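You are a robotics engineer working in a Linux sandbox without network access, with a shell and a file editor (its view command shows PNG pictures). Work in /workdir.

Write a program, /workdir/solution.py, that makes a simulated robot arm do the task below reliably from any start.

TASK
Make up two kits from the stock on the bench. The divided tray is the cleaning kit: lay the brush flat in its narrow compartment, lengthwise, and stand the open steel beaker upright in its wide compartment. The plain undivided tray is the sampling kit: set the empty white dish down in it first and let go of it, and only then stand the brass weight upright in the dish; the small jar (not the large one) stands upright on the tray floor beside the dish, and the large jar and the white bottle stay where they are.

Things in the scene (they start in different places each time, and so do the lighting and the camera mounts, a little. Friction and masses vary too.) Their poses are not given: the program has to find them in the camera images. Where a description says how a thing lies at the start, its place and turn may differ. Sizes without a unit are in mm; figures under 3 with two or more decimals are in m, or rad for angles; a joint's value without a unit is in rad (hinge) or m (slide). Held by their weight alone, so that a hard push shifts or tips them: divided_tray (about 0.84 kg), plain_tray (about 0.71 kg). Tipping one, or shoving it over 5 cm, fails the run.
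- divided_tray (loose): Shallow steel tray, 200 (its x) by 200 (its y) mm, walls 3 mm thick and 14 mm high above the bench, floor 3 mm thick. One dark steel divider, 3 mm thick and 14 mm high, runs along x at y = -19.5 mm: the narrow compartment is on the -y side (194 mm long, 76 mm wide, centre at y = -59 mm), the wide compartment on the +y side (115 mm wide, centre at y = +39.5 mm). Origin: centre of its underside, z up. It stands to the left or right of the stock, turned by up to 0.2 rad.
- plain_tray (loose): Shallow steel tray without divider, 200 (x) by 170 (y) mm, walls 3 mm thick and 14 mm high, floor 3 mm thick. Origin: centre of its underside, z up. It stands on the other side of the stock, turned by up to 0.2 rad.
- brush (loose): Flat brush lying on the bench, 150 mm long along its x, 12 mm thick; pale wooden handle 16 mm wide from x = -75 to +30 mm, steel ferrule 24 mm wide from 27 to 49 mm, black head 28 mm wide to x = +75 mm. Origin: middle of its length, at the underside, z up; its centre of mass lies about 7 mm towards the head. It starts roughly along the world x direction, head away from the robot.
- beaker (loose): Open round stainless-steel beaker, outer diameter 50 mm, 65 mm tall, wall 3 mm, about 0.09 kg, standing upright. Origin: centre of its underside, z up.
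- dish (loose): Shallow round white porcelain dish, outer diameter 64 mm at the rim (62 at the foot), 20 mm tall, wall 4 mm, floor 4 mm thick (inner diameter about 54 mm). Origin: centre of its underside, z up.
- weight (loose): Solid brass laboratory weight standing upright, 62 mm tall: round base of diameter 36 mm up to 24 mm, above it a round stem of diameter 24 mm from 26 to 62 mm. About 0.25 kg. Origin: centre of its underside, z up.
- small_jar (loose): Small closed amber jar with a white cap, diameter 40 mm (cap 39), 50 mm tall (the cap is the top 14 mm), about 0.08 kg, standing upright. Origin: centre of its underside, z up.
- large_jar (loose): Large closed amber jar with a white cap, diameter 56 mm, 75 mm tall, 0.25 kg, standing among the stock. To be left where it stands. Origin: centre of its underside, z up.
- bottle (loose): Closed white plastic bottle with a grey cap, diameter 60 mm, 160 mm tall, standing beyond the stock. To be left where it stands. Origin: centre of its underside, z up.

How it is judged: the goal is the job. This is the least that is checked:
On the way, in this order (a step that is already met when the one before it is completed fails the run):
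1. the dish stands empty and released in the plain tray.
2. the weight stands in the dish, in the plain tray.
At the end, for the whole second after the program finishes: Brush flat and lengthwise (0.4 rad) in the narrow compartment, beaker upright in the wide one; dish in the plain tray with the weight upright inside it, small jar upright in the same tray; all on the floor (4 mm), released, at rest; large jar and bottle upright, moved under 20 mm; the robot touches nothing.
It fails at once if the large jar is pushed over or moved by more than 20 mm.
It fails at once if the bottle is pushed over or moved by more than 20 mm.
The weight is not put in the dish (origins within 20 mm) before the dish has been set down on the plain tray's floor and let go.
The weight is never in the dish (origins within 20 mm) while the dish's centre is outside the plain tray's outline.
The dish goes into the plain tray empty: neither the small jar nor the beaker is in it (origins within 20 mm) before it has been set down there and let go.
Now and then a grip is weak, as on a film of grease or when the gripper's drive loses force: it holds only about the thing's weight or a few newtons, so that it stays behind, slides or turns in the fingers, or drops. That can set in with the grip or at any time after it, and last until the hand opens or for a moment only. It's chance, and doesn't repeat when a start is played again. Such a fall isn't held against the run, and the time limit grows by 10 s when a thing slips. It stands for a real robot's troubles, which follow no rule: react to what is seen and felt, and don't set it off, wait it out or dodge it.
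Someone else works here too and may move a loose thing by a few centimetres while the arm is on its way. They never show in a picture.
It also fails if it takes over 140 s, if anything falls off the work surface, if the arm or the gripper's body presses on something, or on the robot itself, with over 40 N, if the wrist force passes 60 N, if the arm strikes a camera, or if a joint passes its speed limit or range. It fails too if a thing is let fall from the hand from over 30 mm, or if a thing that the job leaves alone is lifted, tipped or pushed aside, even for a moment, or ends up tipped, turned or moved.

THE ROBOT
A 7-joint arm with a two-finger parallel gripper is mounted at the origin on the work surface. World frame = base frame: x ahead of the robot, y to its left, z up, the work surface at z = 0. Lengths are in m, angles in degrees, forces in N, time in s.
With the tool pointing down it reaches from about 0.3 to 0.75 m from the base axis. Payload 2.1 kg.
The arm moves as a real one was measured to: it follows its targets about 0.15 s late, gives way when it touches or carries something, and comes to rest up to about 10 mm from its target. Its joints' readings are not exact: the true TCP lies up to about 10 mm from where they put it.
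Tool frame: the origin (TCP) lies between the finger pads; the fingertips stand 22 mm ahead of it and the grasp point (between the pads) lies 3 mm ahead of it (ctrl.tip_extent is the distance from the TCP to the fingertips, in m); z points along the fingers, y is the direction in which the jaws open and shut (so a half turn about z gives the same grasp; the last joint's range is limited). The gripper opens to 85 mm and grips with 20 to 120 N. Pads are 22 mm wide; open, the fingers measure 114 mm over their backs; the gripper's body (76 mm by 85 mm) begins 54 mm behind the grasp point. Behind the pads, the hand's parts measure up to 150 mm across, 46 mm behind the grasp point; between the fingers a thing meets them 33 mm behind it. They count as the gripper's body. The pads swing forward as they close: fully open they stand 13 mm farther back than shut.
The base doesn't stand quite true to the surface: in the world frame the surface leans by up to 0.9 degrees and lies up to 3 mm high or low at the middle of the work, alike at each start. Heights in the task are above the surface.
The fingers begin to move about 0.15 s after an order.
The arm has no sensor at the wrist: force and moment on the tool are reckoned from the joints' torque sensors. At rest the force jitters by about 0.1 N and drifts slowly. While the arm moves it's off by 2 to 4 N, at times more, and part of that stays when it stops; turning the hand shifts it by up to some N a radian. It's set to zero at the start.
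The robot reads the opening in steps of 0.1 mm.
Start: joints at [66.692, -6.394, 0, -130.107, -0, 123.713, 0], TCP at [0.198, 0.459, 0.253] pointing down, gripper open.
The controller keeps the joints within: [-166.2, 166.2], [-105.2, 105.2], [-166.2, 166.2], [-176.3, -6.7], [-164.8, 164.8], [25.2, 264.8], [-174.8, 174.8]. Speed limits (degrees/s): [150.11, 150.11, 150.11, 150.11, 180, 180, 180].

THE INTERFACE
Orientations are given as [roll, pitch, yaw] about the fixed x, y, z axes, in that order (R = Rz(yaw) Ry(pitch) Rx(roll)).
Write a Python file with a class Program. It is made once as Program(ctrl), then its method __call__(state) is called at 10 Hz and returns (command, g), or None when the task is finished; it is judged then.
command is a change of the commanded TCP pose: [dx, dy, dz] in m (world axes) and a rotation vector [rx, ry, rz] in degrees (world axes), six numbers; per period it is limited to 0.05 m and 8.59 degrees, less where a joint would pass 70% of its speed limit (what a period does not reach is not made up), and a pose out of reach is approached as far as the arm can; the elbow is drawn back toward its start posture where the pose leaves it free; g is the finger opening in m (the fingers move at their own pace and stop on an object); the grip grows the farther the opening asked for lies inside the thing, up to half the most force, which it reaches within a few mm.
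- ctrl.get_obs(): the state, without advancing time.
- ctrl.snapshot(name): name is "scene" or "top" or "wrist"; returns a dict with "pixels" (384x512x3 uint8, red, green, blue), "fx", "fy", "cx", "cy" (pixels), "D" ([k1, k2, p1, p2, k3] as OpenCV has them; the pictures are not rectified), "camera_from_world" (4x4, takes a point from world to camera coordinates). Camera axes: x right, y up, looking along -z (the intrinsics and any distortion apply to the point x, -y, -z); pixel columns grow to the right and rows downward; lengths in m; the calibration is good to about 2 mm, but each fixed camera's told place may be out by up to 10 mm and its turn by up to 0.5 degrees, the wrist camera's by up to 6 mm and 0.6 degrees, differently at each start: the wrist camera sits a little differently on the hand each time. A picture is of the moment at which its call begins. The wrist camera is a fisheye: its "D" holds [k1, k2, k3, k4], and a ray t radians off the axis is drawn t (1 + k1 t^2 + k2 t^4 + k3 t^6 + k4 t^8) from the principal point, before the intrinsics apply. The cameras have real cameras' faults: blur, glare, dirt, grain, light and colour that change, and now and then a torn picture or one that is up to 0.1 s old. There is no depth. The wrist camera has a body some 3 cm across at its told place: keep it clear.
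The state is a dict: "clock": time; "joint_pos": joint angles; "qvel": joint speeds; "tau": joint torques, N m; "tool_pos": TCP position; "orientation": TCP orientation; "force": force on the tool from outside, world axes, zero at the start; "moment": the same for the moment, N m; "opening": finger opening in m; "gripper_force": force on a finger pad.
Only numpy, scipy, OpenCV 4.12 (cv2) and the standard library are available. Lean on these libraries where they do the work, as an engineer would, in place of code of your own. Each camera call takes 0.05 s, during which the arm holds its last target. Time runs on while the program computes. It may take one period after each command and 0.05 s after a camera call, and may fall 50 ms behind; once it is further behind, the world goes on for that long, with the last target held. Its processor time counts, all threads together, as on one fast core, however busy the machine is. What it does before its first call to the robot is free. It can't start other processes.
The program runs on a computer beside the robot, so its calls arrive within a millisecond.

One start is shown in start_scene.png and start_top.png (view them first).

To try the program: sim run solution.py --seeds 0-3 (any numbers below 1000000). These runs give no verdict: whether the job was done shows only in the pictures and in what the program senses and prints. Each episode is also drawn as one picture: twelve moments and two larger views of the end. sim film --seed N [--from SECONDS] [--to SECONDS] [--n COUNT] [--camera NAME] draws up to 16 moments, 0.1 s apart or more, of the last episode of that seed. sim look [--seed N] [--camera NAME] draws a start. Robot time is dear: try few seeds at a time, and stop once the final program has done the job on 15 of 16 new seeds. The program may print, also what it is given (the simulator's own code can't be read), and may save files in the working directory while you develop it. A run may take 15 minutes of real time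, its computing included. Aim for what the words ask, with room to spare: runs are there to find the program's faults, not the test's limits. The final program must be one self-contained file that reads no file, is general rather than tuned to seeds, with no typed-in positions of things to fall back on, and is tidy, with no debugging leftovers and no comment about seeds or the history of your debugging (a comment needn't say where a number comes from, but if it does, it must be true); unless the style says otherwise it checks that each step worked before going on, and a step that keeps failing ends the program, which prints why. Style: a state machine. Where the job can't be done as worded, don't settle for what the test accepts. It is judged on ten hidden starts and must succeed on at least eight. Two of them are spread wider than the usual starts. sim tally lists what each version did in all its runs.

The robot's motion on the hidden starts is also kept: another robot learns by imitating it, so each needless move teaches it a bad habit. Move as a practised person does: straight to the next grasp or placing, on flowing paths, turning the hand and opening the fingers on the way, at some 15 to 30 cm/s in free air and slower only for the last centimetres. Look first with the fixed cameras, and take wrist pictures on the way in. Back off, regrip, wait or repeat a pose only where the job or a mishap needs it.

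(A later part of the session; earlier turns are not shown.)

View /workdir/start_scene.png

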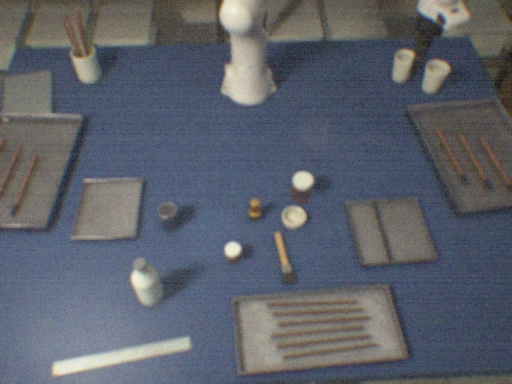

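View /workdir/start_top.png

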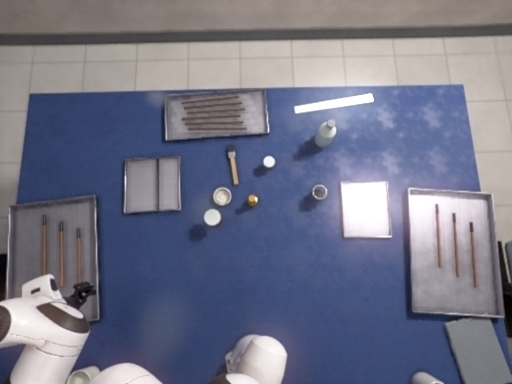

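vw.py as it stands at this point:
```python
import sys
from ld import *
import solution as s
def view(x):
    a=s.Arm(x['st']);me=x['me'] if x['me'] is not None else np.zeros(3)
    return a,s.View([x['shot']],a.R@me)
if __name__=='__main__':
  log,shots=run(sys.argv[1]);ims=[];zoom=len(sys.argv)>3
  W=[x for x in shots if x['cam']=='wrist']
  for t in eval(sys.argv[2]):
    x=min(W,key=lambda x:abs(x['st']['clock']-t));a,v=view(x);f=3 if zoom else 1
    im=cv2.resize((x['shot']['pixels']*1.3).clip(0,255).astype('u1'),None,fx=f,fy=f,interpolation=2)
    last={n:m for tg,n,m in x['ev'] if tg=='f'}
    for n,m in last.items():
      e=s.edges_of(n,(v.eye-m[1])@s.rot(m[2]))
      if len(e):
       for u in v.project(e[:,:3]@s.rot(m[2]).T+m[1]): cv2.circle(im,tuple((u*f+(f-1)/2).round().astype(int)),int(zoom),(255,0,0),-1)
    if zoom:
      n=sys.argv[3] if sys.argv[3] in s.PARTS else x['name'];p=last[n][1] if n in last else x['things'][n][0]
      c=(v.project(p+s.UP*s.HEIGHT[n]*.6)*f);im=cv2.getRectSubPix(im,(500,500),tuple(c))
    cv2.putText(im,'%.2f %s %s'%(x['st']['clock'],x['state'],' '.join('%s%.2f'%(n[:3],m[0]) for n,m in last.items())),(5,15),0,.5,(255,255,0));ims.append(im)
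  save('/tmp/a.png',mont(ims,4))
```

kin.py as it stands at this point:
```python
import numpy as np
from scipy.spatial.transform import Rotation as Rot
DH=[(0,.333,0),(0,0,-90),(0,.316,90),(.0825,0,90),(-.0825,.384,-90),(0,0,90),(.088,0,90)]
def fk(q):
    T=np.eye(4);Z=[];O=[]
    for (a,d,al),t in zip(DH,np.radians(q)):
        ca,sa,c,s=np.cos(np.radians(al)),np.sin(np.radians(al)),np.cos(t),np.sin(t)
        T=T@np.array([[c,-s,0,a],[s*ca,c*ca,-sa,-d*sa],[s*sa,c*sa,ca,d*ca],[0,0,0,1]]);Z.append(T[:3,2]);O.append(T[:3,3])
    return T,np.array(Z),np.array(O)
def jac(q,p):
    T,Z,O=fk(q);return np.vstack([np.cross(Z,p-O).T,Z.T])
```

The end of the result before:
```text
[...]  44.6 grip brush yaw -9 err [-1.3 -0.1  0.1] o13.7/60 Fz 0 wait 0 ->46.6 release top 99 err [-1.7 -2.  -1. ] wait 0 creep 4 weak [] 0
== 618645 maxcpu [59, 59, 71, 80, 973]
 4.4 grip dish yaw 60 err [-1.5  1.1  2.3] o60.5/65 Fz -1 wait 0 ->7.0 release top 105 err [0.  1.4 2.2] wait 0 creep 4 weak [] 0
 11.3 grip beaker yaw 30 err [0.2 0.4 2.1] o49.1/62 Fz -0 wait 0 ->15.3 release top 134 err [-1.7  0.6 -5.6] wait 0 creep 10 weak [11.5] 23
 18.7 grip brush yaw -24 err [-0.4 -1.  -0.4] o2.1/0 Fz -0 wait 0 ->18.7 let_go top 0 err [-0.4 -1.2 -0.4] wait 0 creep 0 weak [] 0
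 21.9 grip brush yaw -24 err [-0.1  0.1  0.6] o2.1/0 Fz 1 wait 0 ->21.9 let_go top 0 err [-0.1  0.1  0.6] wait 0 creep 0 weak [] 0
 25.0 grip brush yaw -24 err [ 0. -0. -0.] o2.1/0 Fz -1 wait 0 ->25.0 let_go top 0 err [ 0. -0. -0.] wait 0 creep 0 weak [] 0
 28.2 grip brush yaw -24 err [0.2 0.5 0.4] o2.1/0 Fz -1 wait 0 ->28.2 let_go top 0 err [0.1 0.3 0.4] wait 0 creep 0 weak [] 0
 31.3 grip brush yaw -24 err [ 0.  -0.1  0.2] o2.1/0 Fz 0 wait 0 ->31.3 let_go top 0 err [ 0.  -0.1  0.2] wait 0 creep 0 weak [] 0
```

```bash
cd /workdir; cat > t9.py <<'E'
from vw import *
ims=[]
for k in (0,1,2,3):
  log,shots=run(k);W=[x for x in shots if x['cam']=='wrist']
  me=W[-1]['me'];op=[x for x in W if x['st']['opening']>.0845][:7]
  m=np.mean([x['shot']['pixels'] for x in op],0)
  im=cv2.resize((255*(m/m.max())**.6).astype('u1'),None,fx=5,fy=5,interpolation=cv2.INTER_CUBIC)
  a,v=view(dict(op[0],me=me));e=s.pad_edges()
  for u in v.project(e[:,:3]@a.R.T+a.pos): cv2.circle(im,tuple((u*5+2).round().astype(int)),2,(255,0,0),-1)
  ims.append(im[235*5:355*5,110*5:])
save('/tmp/a.png',np.vstack(ims))
E
python3 t9.py
```

View /tmp/a.png

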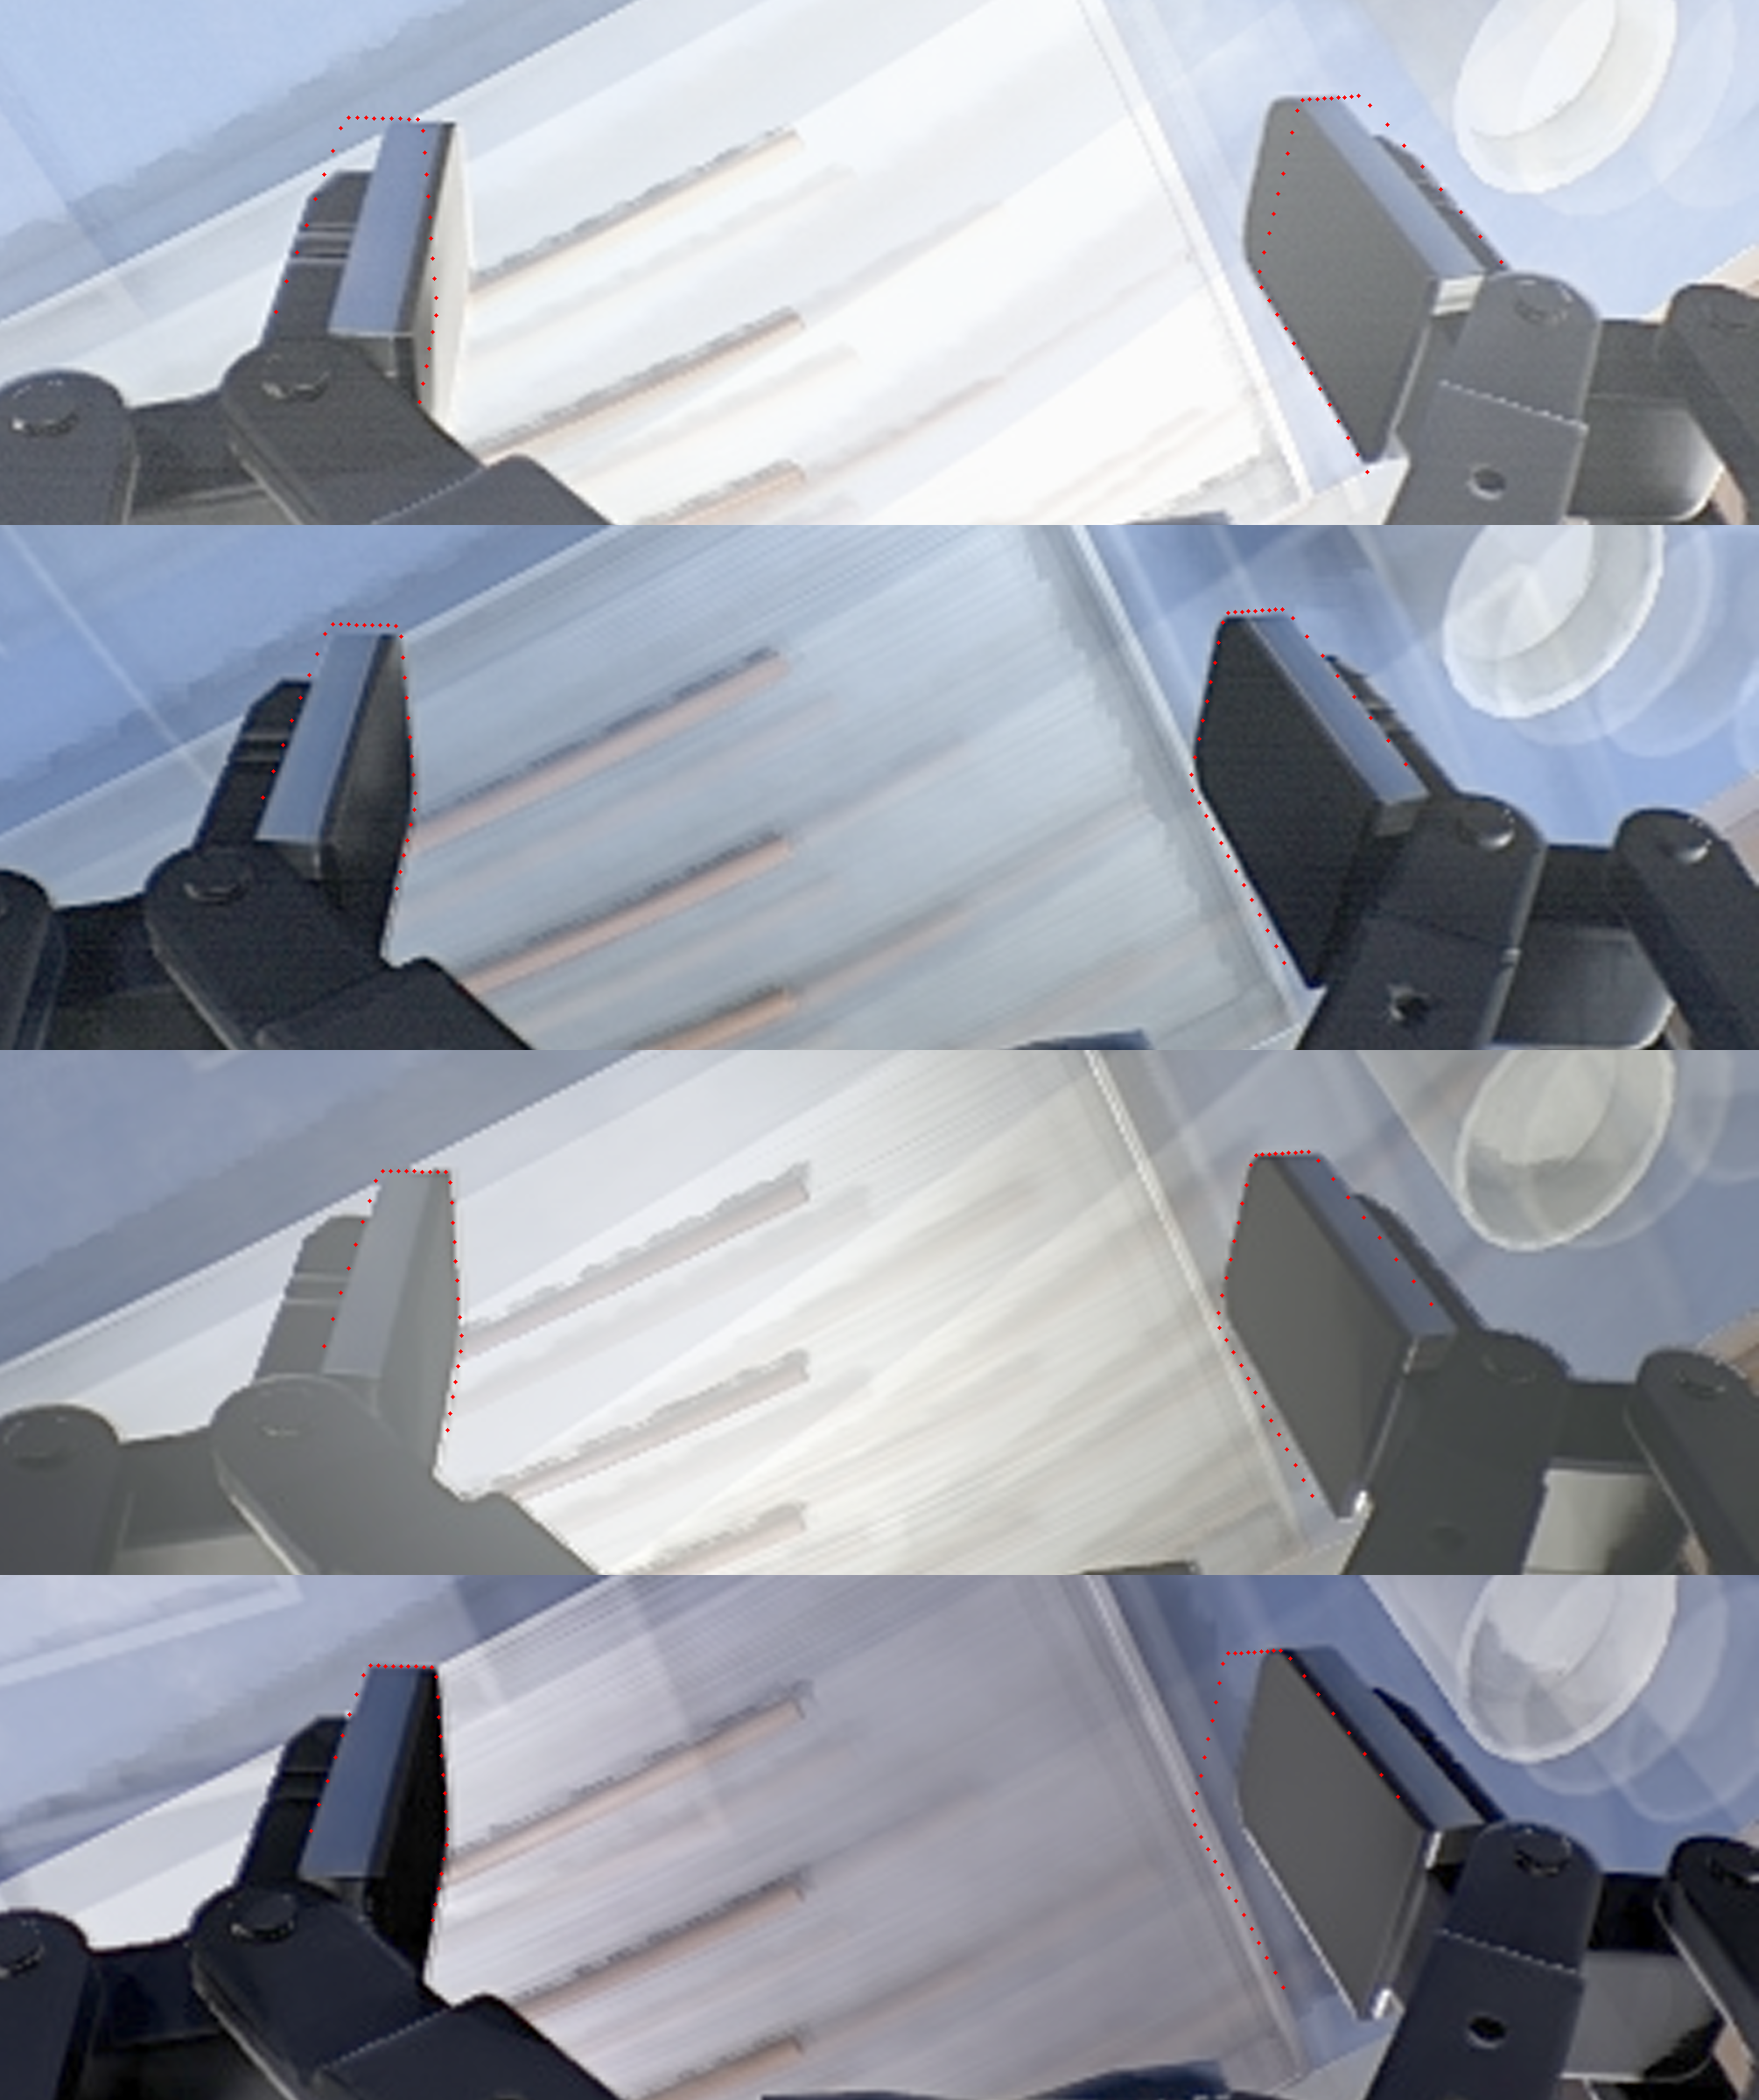

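```bash
cd /workdir; cat > t10.py <<'E'
from vw import *
np.set_printoptions(precision=1,suppress=True,linewidth=200)
f,log,shots=pickle.load(open(f'data/p1_{S[4]}.pkl','rb'))
tag,st,cur=shots[0];a=s.Arm(st);v=s.View([cur],a.R@np.array([1.4,.8,-5.0])/1e3)
def back(X,Y,ax,val):
    u=np.array([[[(X-2)/5+120,(Y-772)/5+230]]]);n=cv2.fisheye.undistortPoints(u,v.K,v.D)[0,0]
    d=a.R.T@v.T[:,:3].T@np.append(n,1);o=(v.eye-a.pos)@a.R*1e3
    return tuple((o+d*(val-o[ax])/d[ax]).round(1).tolist())
# traced left to right; side -1: darker below
TR=[(0,[(458,862),(470,1040),(452,1170)],1,42.5),
(0,[(316,1070),(384,858),(455,858)],0,-11),
(0,[(440,865),(385,1070),(314,1075)],0,-11),
(1,[(245,1075),(295,940),(320,916),(355,915)],0,-6),
(1,[(190,1135),(205,1100),(240,1080)],0,-13),
(1,[(10,1108),(55,1118),(80,1150)],0,-12),
(1,[(85,1160),(185,1143)],0,-6),
(1,[(530,1197),(745,1355)],0,-17),
(0,[(1476,1238),(1343,1010),(1356,850)],1,-42.5),
(0,[(1372,837),(1430,836),(1598,1018)],0,-11),
(0,[(1395,840),(1552,1022)],0,-11),
(1,[(1495,888),(1530,915),(1622,1015)],0,-6),
(1,[(1660,1022),(1705,1035),(1730,1070)],0,-13),
(1,[(1737,1077),(1798,1080)],0,-6),
(1,[(1808,1065),(1835,1043),(1875,1042),(1920,1068),(1958,1110)],0,-12),
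(1,[(1435,1345),(1476,1255)],0,-17)]
M=[(sd,np.array([back(*p,ax,val) for p in P])) for sd,P,ax,val in TR]
def model(M):
    E=[];idx=[];k=0
    for sd,P in M:
        for i in range(len(P)-1):
            e=s.lines(P[i:i+2],2.5);e[:,6]=-sd;E.append(e);n=len(e);idx+=[(k+i,(j+.5)/n) for j in range(n)]
        k+=len(P)
    return np.vstack(E),idx
sets=[[dict(st=st_,shot=c,me=None) for tg,st_,c in shots if st_['opening']>.084]]
for k in range(5): sets.append([x for x in run(k)[1] if x['cam']=='wrist' and x['st']['opening']>.0845][:6])
for k in range(26): d=load(k);sets.append([dict(st=d['st'],shot=d['wrist'][0],me=None)])
sets=[[view(dict(x,me=None)) for x in S_] for S_ in sets]
def cal(vs,e):
    sl=[]
    for a,v in vs:
        P=e[:,:3]@a.R.T
        x,J=v.profiles(P+a.pos,e[:,3:6]@a.R.T,[*-a.R.T,np.cross(v.T[2,:3],P-a.R@(0,0,.0))]);sl.append(x)
    x=np.mean(sl,0);x[x[...,0]*e[:,6:]<0]*=.15;x[...,1]*=.5
    sh,q=s.align(x,J,[np.linspace(-.009,.009,19)]*3+[np.linspace(-.01,.01,3)]);return sh,q,x,J
e,idx=model(M);print(len(e))
ims=[]
for i,vs in enumerate(sets):
    sh,q,x,J=cal(vs,e);print(i-6,sh*1e3,round(q,2))
    if 1<=i<=4:
      a,v=vs[0];m=np.mean([v.channels[...,0] for _,v in vs],0);im=cv2.cvtColor(cv2.resize(cv2.normalize(m,None,0,255,32).astype('u1'),None,fx=4,fy=4,interpolation=2),8)
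      for u in v.project((e[:,:3]-sh[:3])@a.R.T+a.pos): cv2.circle(im,tuple((u*4+1.5).round().astype(int)),1,(255,0,0),-1)
      ims.append(im[235*4:365*4,90*4:])
save('/tmp/a.png',np.vstack(ims))
for sd,P in M:print((sd,[tuple(p) for p in P.tolist()]),',')
E
python3 t10.py
```

View /tmp/a.png

```text
147
-6 [ 0.8  0.4 -5.4  0.4] 0.68
-5 [ 1.8 -1.1  8.7  3.6] 0.61
-4 [-1.9 -3.4  1.1 11.9] 0.68
-3 [-4.1  1.1 -0.6 11.7] 0.73
-2 [1.  0.8 2.6 6.6] 0.79
-1 [ 1.1  0.1 -5.4  2.1] 0.63
0 [ 1.9 -1.1  8.7  5.8] 0.62
1 [-2.1 -3.7  1.3 -1.1] 0.69
2 [-4.   1.1 -0.4 11. ] 0.59
3 [1.1 0.8 2.8 7.9] 0.8
4 [ 1.2  0.1 -5.4  1.7] 0.65
5 [ 4.7  1.9 -2.4 10.1] 0.69
6 [0.  2.  3.1 0.7] 0.73
7 [ 0.8 -1.2  1.7  4.5] 0.76
8 [-1.5 -2.   0.7 11.4] 0.64
9 [0.9 2.9 2.4 7.3] 0.67
10 [-3.1 -3.1 -2.1  8.9] 0.71
11 [-4.1  1.9 -1.1 12.8] 0.67
12 [2.7 0.1 3.8 8.4] 0.73
13 [ 0.1  3.3  3.  13.6] 0.69
14 [-1.7  2.   1.6  4.1] 0.75
15 [ 1.9 -4.9  4.6  1.4] 0.74
16 [-1.8 -0.1  4.1  7.9] 0.63
17 [ 4.2 -0.8  4.2 15.7] 0.72
18 [-3.2  1.   3.5 10. ] 0.59
19 [-1.2 -2.9  0.7  8. ] 0.64
20 [1.  0.8 2.2 9.4] 0.8
21 [ 2.   0.3  1.4 11.5] 0.81
22 [-2.3  0.9 -2.3  5. ] 0.78
23 [-0.2  1.1  5.7  9. ] 0.64
24 [ 5.2 -4.2 -2.1  2.5] 0.62
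25 [-1.8 -3.   1.5  0.4] 0.69
(0, [(-11.4, 42.5, 2.0), (7.2, 42.5, 2.0), (10.0, 42.5, -13.9)]) ,
(0, [(-11.0, 49.0, -29.4), (-11.0, 49.2, 3.3), (-11.0, 43.0, 3.5)]) ,
(0, [(-11.0, 44.1, 2.2), (-11.0, 44.1, -29.0), (-11.0, 49.0, -30.0)]) ,
(1, [(-6.0, 56.2, -23.4), (-6.0, 56.5, -2.9), (-6.0, 55.1, 1.4), (-6.0, 52.0, 1.8)]) ,
(1, [(-13.0, 55.2, -40.4), (-13.0, 55.1, -36.4), (-13.0, 53.3, -33.9)]) ,
(1, [(-12.0, 69.2, -37.7), (-12.0, 65.6, -38.4), (-12.0, 62.7, -41.7)]) ,
(1, [(-6.0, 65.5, -35.3), (-6.0, 58.7, -32.4)]) ,
(1, [(-17.0, 31.9, -50.1), (-17.0, 20.1, -63.1)]) ,
(0, [(10.3, -42.5, -28.5), (9.6, -42.5, 7.1), (-6.3, -42.5, 11.3)]) ,
(0, [(-11.0, -40.8, 4.8), (-11.0, -46.8, 4.4), (-11.0, -48.2, -28.2)]) ,
(0, [(-11.0, -42.9, 4.0), (-11.0, -43.9, -28.0)]) ,
(1, [(-6.0, -54.2, 2.5), (-6.0, -55.4, -3.0), (-6.0, -56.0, -21.0)]) ,
(1, [(-13.0, -51.2, -32.6), (-13.0, -54.1, -35.1), (-13.0, -53.6, -39.9)]) ,
(1, [(-6.0, -61.9, -31.9), (-6.0, -67.4, -33.7)]) ,
(1, [(-12.0, -62.1, -39.6), (-12.0, -66.6, -37.3), (-12.0, -70.5, -38.1), (-12.0, -72.4, -42.5), (-12.0, -72.0, -48.5)]) ,
(1, [(-17.0, -16.5, -66.4), (-17.0, -21.7, -59.6)]) ,
```

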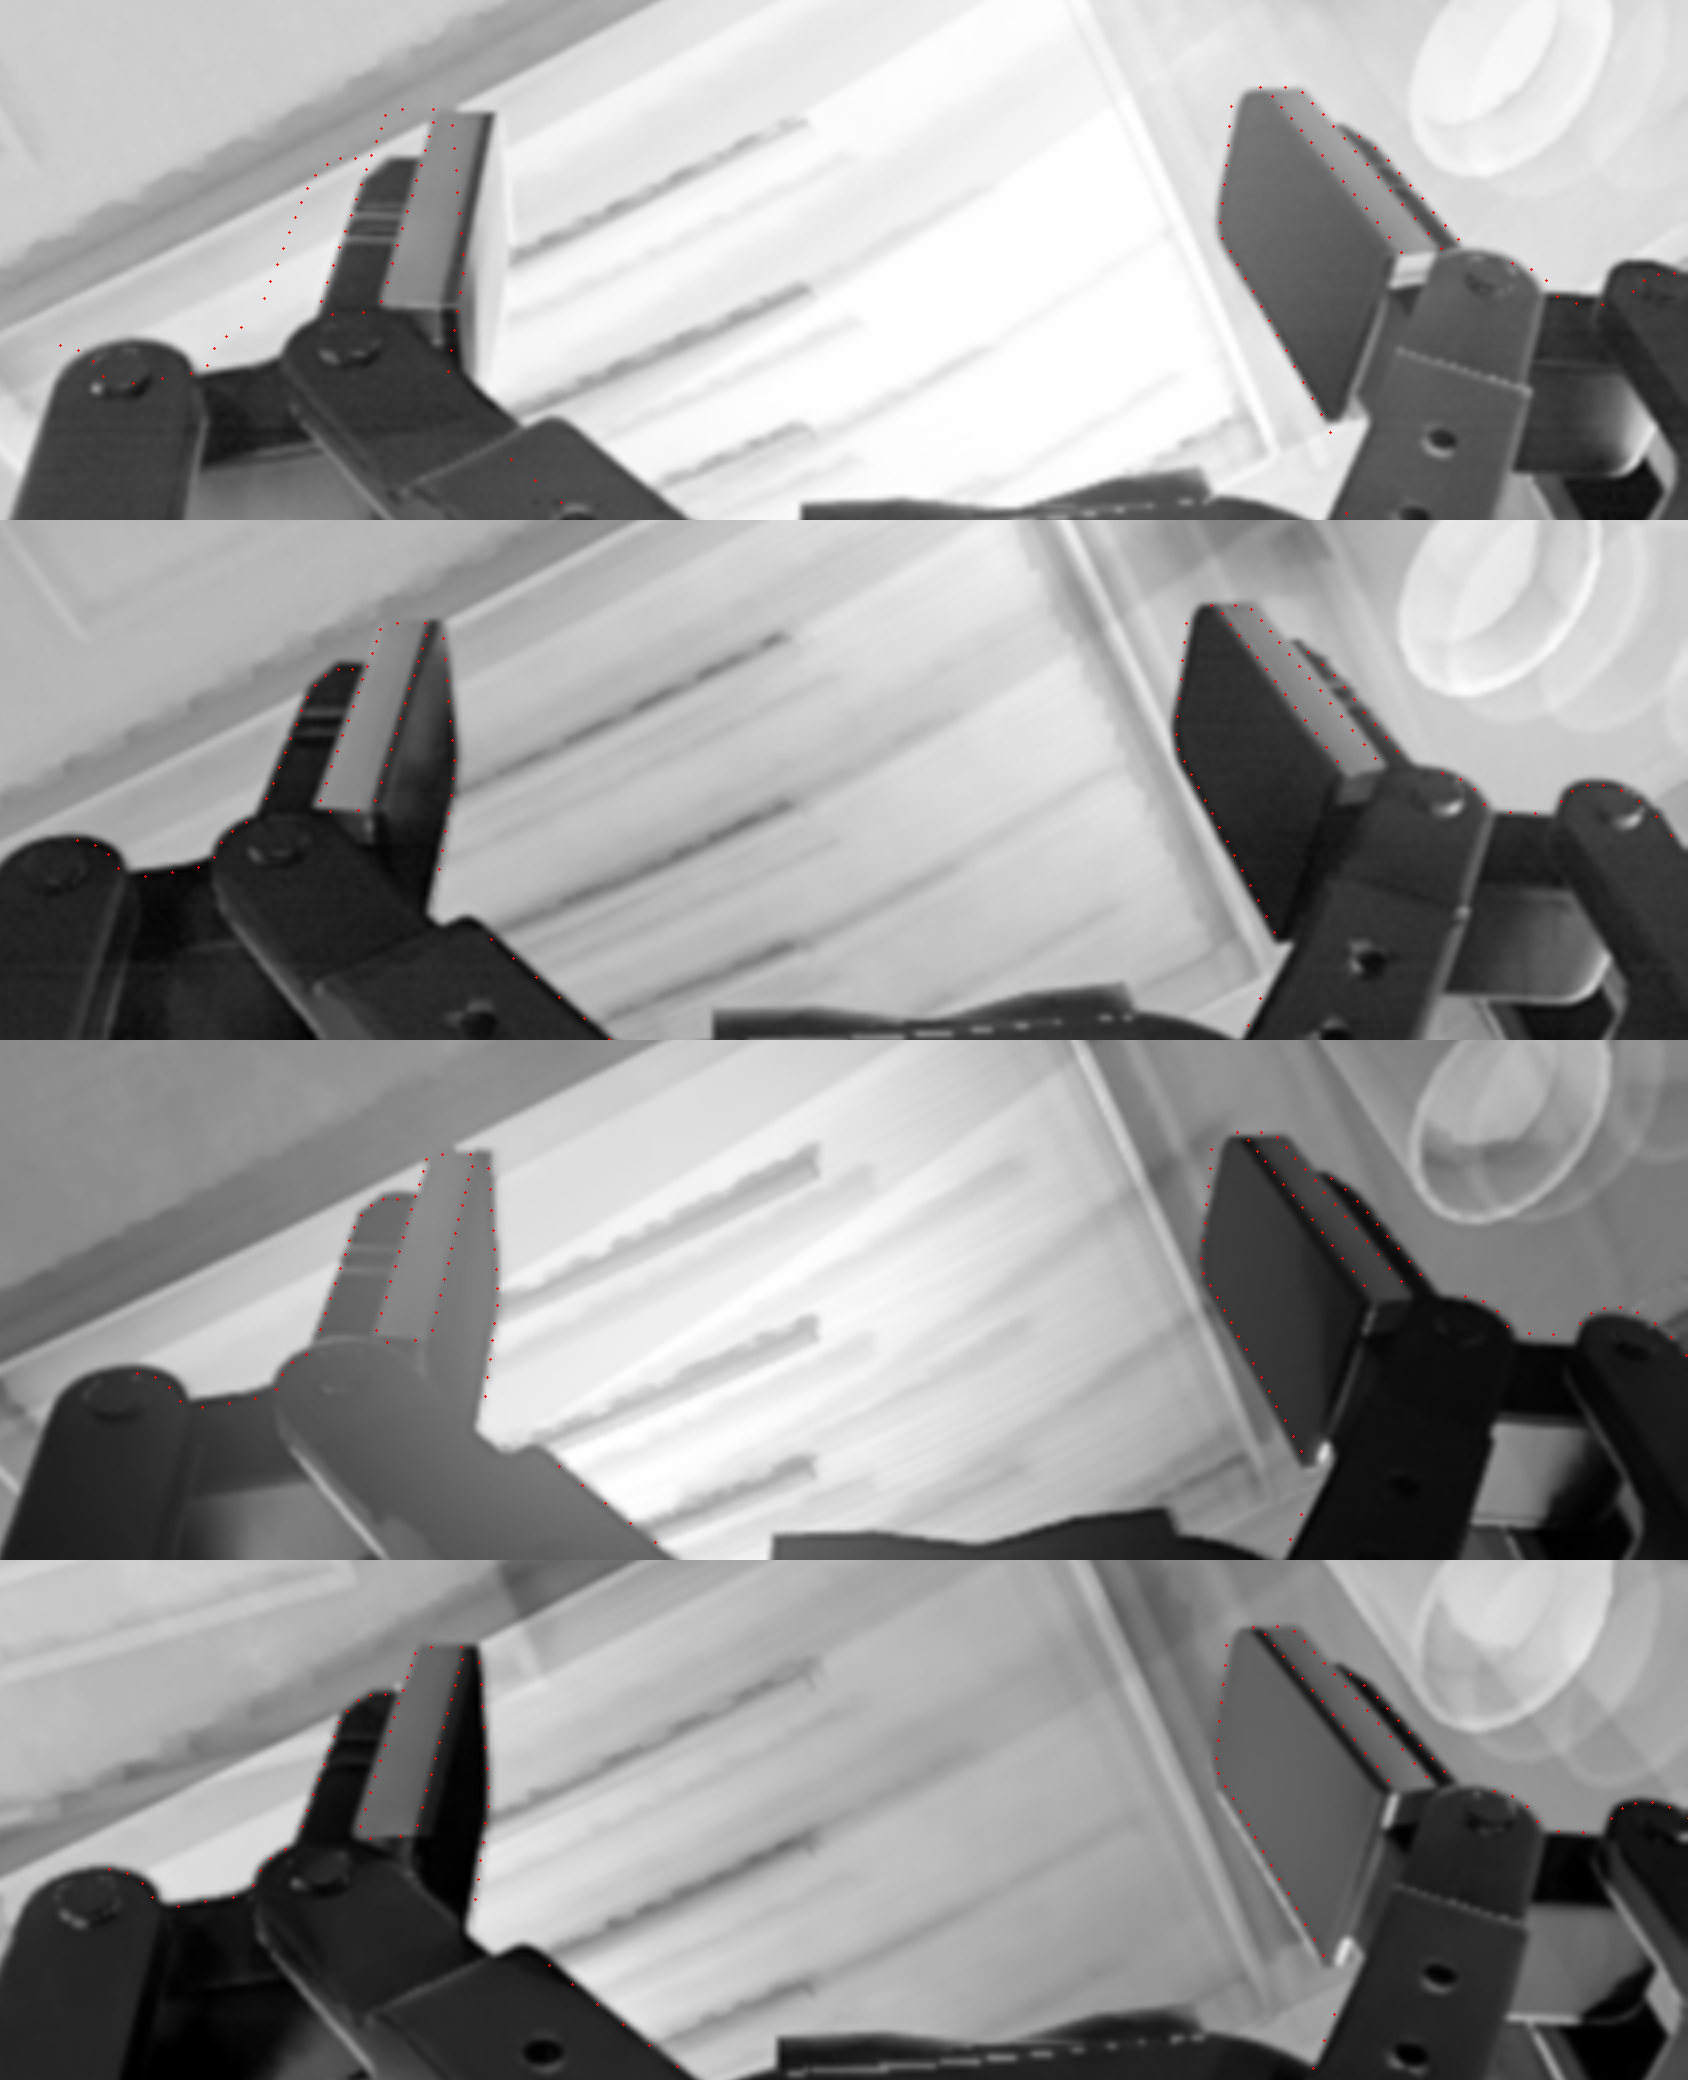

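```bash
cd /workdir; python3 - <<'E'
s=open('t10.py').read()
s=s.replace("e[:,6]=-sd","e[:,6]=sd")
s=s.replace("e,idx=model(M);print(len(e))","""
from scipy.spatial.transform import Rotation as Rot
Rr=Rot.from_rotvec(a.R.T@v.T[2,:3]*.008).as_matrix();M=[(sd,P@Rr.T) for sd,P in M]
for it in range(3):
  e,idx=model(M);Z=[]
  for vs in sets:
    sh,q,x,J=cal(vs,e);st_=np.linalg.norm(x,axis=-1);c=J@sh;w=st_*(abs(s.PROFILE-c[:,None])<2.1);w=np.maximum(w-.6*w.max(1,keepdims=True),0)
    Z.append(np.where(st_.max(1)>.03,(w*(s.PROFILE-c[:,None])).sum(1)/(w.sum(1)+1e-9),np.nan))
  miss=np.nan_to_num(np.nanmedian(Z,0));V=np.vstack([P for _,P in M]);A=np.zeros((len(e),V.size))
  for r,(k,u) in enumerate(idx): A[r,3*k:3*k+3]=-J[r,:3]*(1-u)/1e3;A[r,3*k+3:3*k+6]=-J[r,:3]*u/1e3
  V=V+np.linalg.solve(A.T@A+2*np.eye(V.size),A.T@miss).reshape(-1,3);print('miss',miss.std());k=0;M2=[]
  for sd,P in M: M2.append((sd,V[k:k+len(P)].round(1)));k+=len(P)
  M=M2
e,idx=model(M);print(len(e));ALL=[]""")
s=s.replace("print(i-6,sh*1e3,round(q,2))","print(i-6,sh*1e3,round(q,2),'%.1f'%np.linalg.norm(sh[:3]*1e3));ALL.append(sh*1e3)")
s+="\nprint(np.mean(ALL[6:],0),np.std(ALL[6:],0))\n"
open('t10.py','w').write(s)
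E
python3 t10.py 2>/dev/null
```

```text
miss 0.6692744883018191
miss 0.2863964742396398
miss 0.17644302975607162
151
-6 [ 1.6  0.7 -4.5 -6.6] 0.86 4.8
-5 [-2.2  2.5  2.1 -7.2] 0.83 3.9
-4 [-1.6 -3.4  1.1 -4.9] 0.87 3.9
-3 [-3.5  1.2  0.   3.8] 0.89 3.7
-2 [ 1.4  0.8  2.9 -3.8] 0.94 3.3
-1 [ 1.9  0.6 -4.1 -5.5] 0.7 4.6
0 [-2.1  2.4  2.1 -7.2] 0.84 3.8
1 [-1.5 -3.4  1.3 -4.7] 0.91 3.9
2 [-3.5  1.2  0.   4.6] 0.81 3.7
3 [ 1.5  0.8  3.  -3.8] 0.95 3.4
4 [ 2.   0.6 -4.  -5.8] 0.76 4.5
5 [ 5.   2.  -2.1  2.8] 0.8 5.7
6 [ 0.9  2.4  4.7 -1.2] 0.83 5.4
7 [ 1.  -1.2  1.8 -6.8] 0.96 2.4
8 [-0.7 -1.6  1.8  4.4] 0.89 2.5
9 [0.9 2.9 2.4 0. ] 0.87 3.9
10 [-2.7 -3.  -2.2 -1.3] 0.87 4.6
11 [-3.7  1.9 -0.8  3.7] 0.83 4.2
12 [2.9 0.2 3.9 1.5] 0.93 4.8
13 [0.8 3.4 3.7 1.9] 0.83 5.1
14 [-1.6  2.   1.6 -1.4] 0.89 3.0
15 [ 1.9 -4.8  3.7 -5. ] 0.8 6.3
16 [-2.3 -0.5  3.6  1.9] 0.85 4.3
17 [ 4.7 -0.6  4.6  5.2] 0.92 6.6
18 [-2.6  1.3  4.5  5.8] 0.74 5.3
19 [-1.  -2.5  0.6  6.8] 0.9 2.8
20 [ 1.5  0.9  2.7 -1.2] 0.93 3.1
21 [3.  0.6 2.5 1.6] 0.95 3.9
22 [-1.2  1.1 -1.1 -7.3] 0.93 2.0
23 [-0.1  1.1  5.6  3.4] 0.84 5.7
24 [ 5.4 -4.  -1.9 -5.1] 0.77 6.9
25 [-1.8 -2.9  1.1 -5.2] 0.83 3.6
(0, [(-11.7, 42.1, 2.1), (6.8, 42.2, 2.2), (9.7, 42.7, -13.8)]) ,
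(0, [(-11.4, 49.1, -29.3), (-11.3, 49.3, 3.3), (-11.5, 42.9, 3.6)]) ,
(0, [(-11.3, 44.0, 2.3), (-11.1, 44.2, -29.1), (-11.1, 49.0, -30.1)]) ,
(1, [(-6.5, 56.3, -23.3), (-6.3, 56.2, -2.8), (-6.0, 54.5, 1.5), (-6.4, 51.9, 1.9)]) ,
(1, [(-13.6, 55.4, -40.3), (-13.3, 54.6, -36.2), (-13.4, 53.3, -33.8)]) ,
(1, [(-12.1, 69.2, -37.9), (-12.4, 65.0, -38.0), (-12.6, 62.4, -41.2)]) ,
(1, [(-6.5, 65.5, -35.1), (-6.6, 58.8, -32.2)]) ,
(1, [(-17.3, 31.8, -50.0), (-17.1, 20.2, -63.1)]) ,
(0, [(10.9, -41.9, -28.6), (10.3, -41.5, 7.2), (-6.0, -43.3, 10.9)]) ,
(0, [(-10.3, -40.9, 4.5), (-11.0, -47.7, 4.1), (-10.9, -48.5, -28.3)]) ,
(0, [(-10.7, -43.0, 3.9), (-10.4, -43.7, -28.1)]) ,
(1, [(-5.8, -54.3, 2.4), (-5.9, -55.7, -3.1), (-5.7, -56.1, -21.1)]) ,
(1, [(-12.5, -51.2, -32.8), (-12.3, -53.8, -35.2), (-12.6, -53.6, -40.0)]) ,
(1, [(-5.6, -61.9, -32.0), (-5.4, -67.4, -34.0)]) ,
(1, [(-11.6, -62.1, -39.7), (-11.5, -66.7, -37.6), (-11.3, -70.3, -38.2), (-11.5, -72.6, -42.7), (-11.5, -72.0, -48.7)]) ,
(1, [(-16.9, -16.2, -66.3), (-16.8, -21.8, -59.7)]) ,
[ 0.3  0.   1.7 -0.5] [2.5 2.2 2.4 4.4]
```

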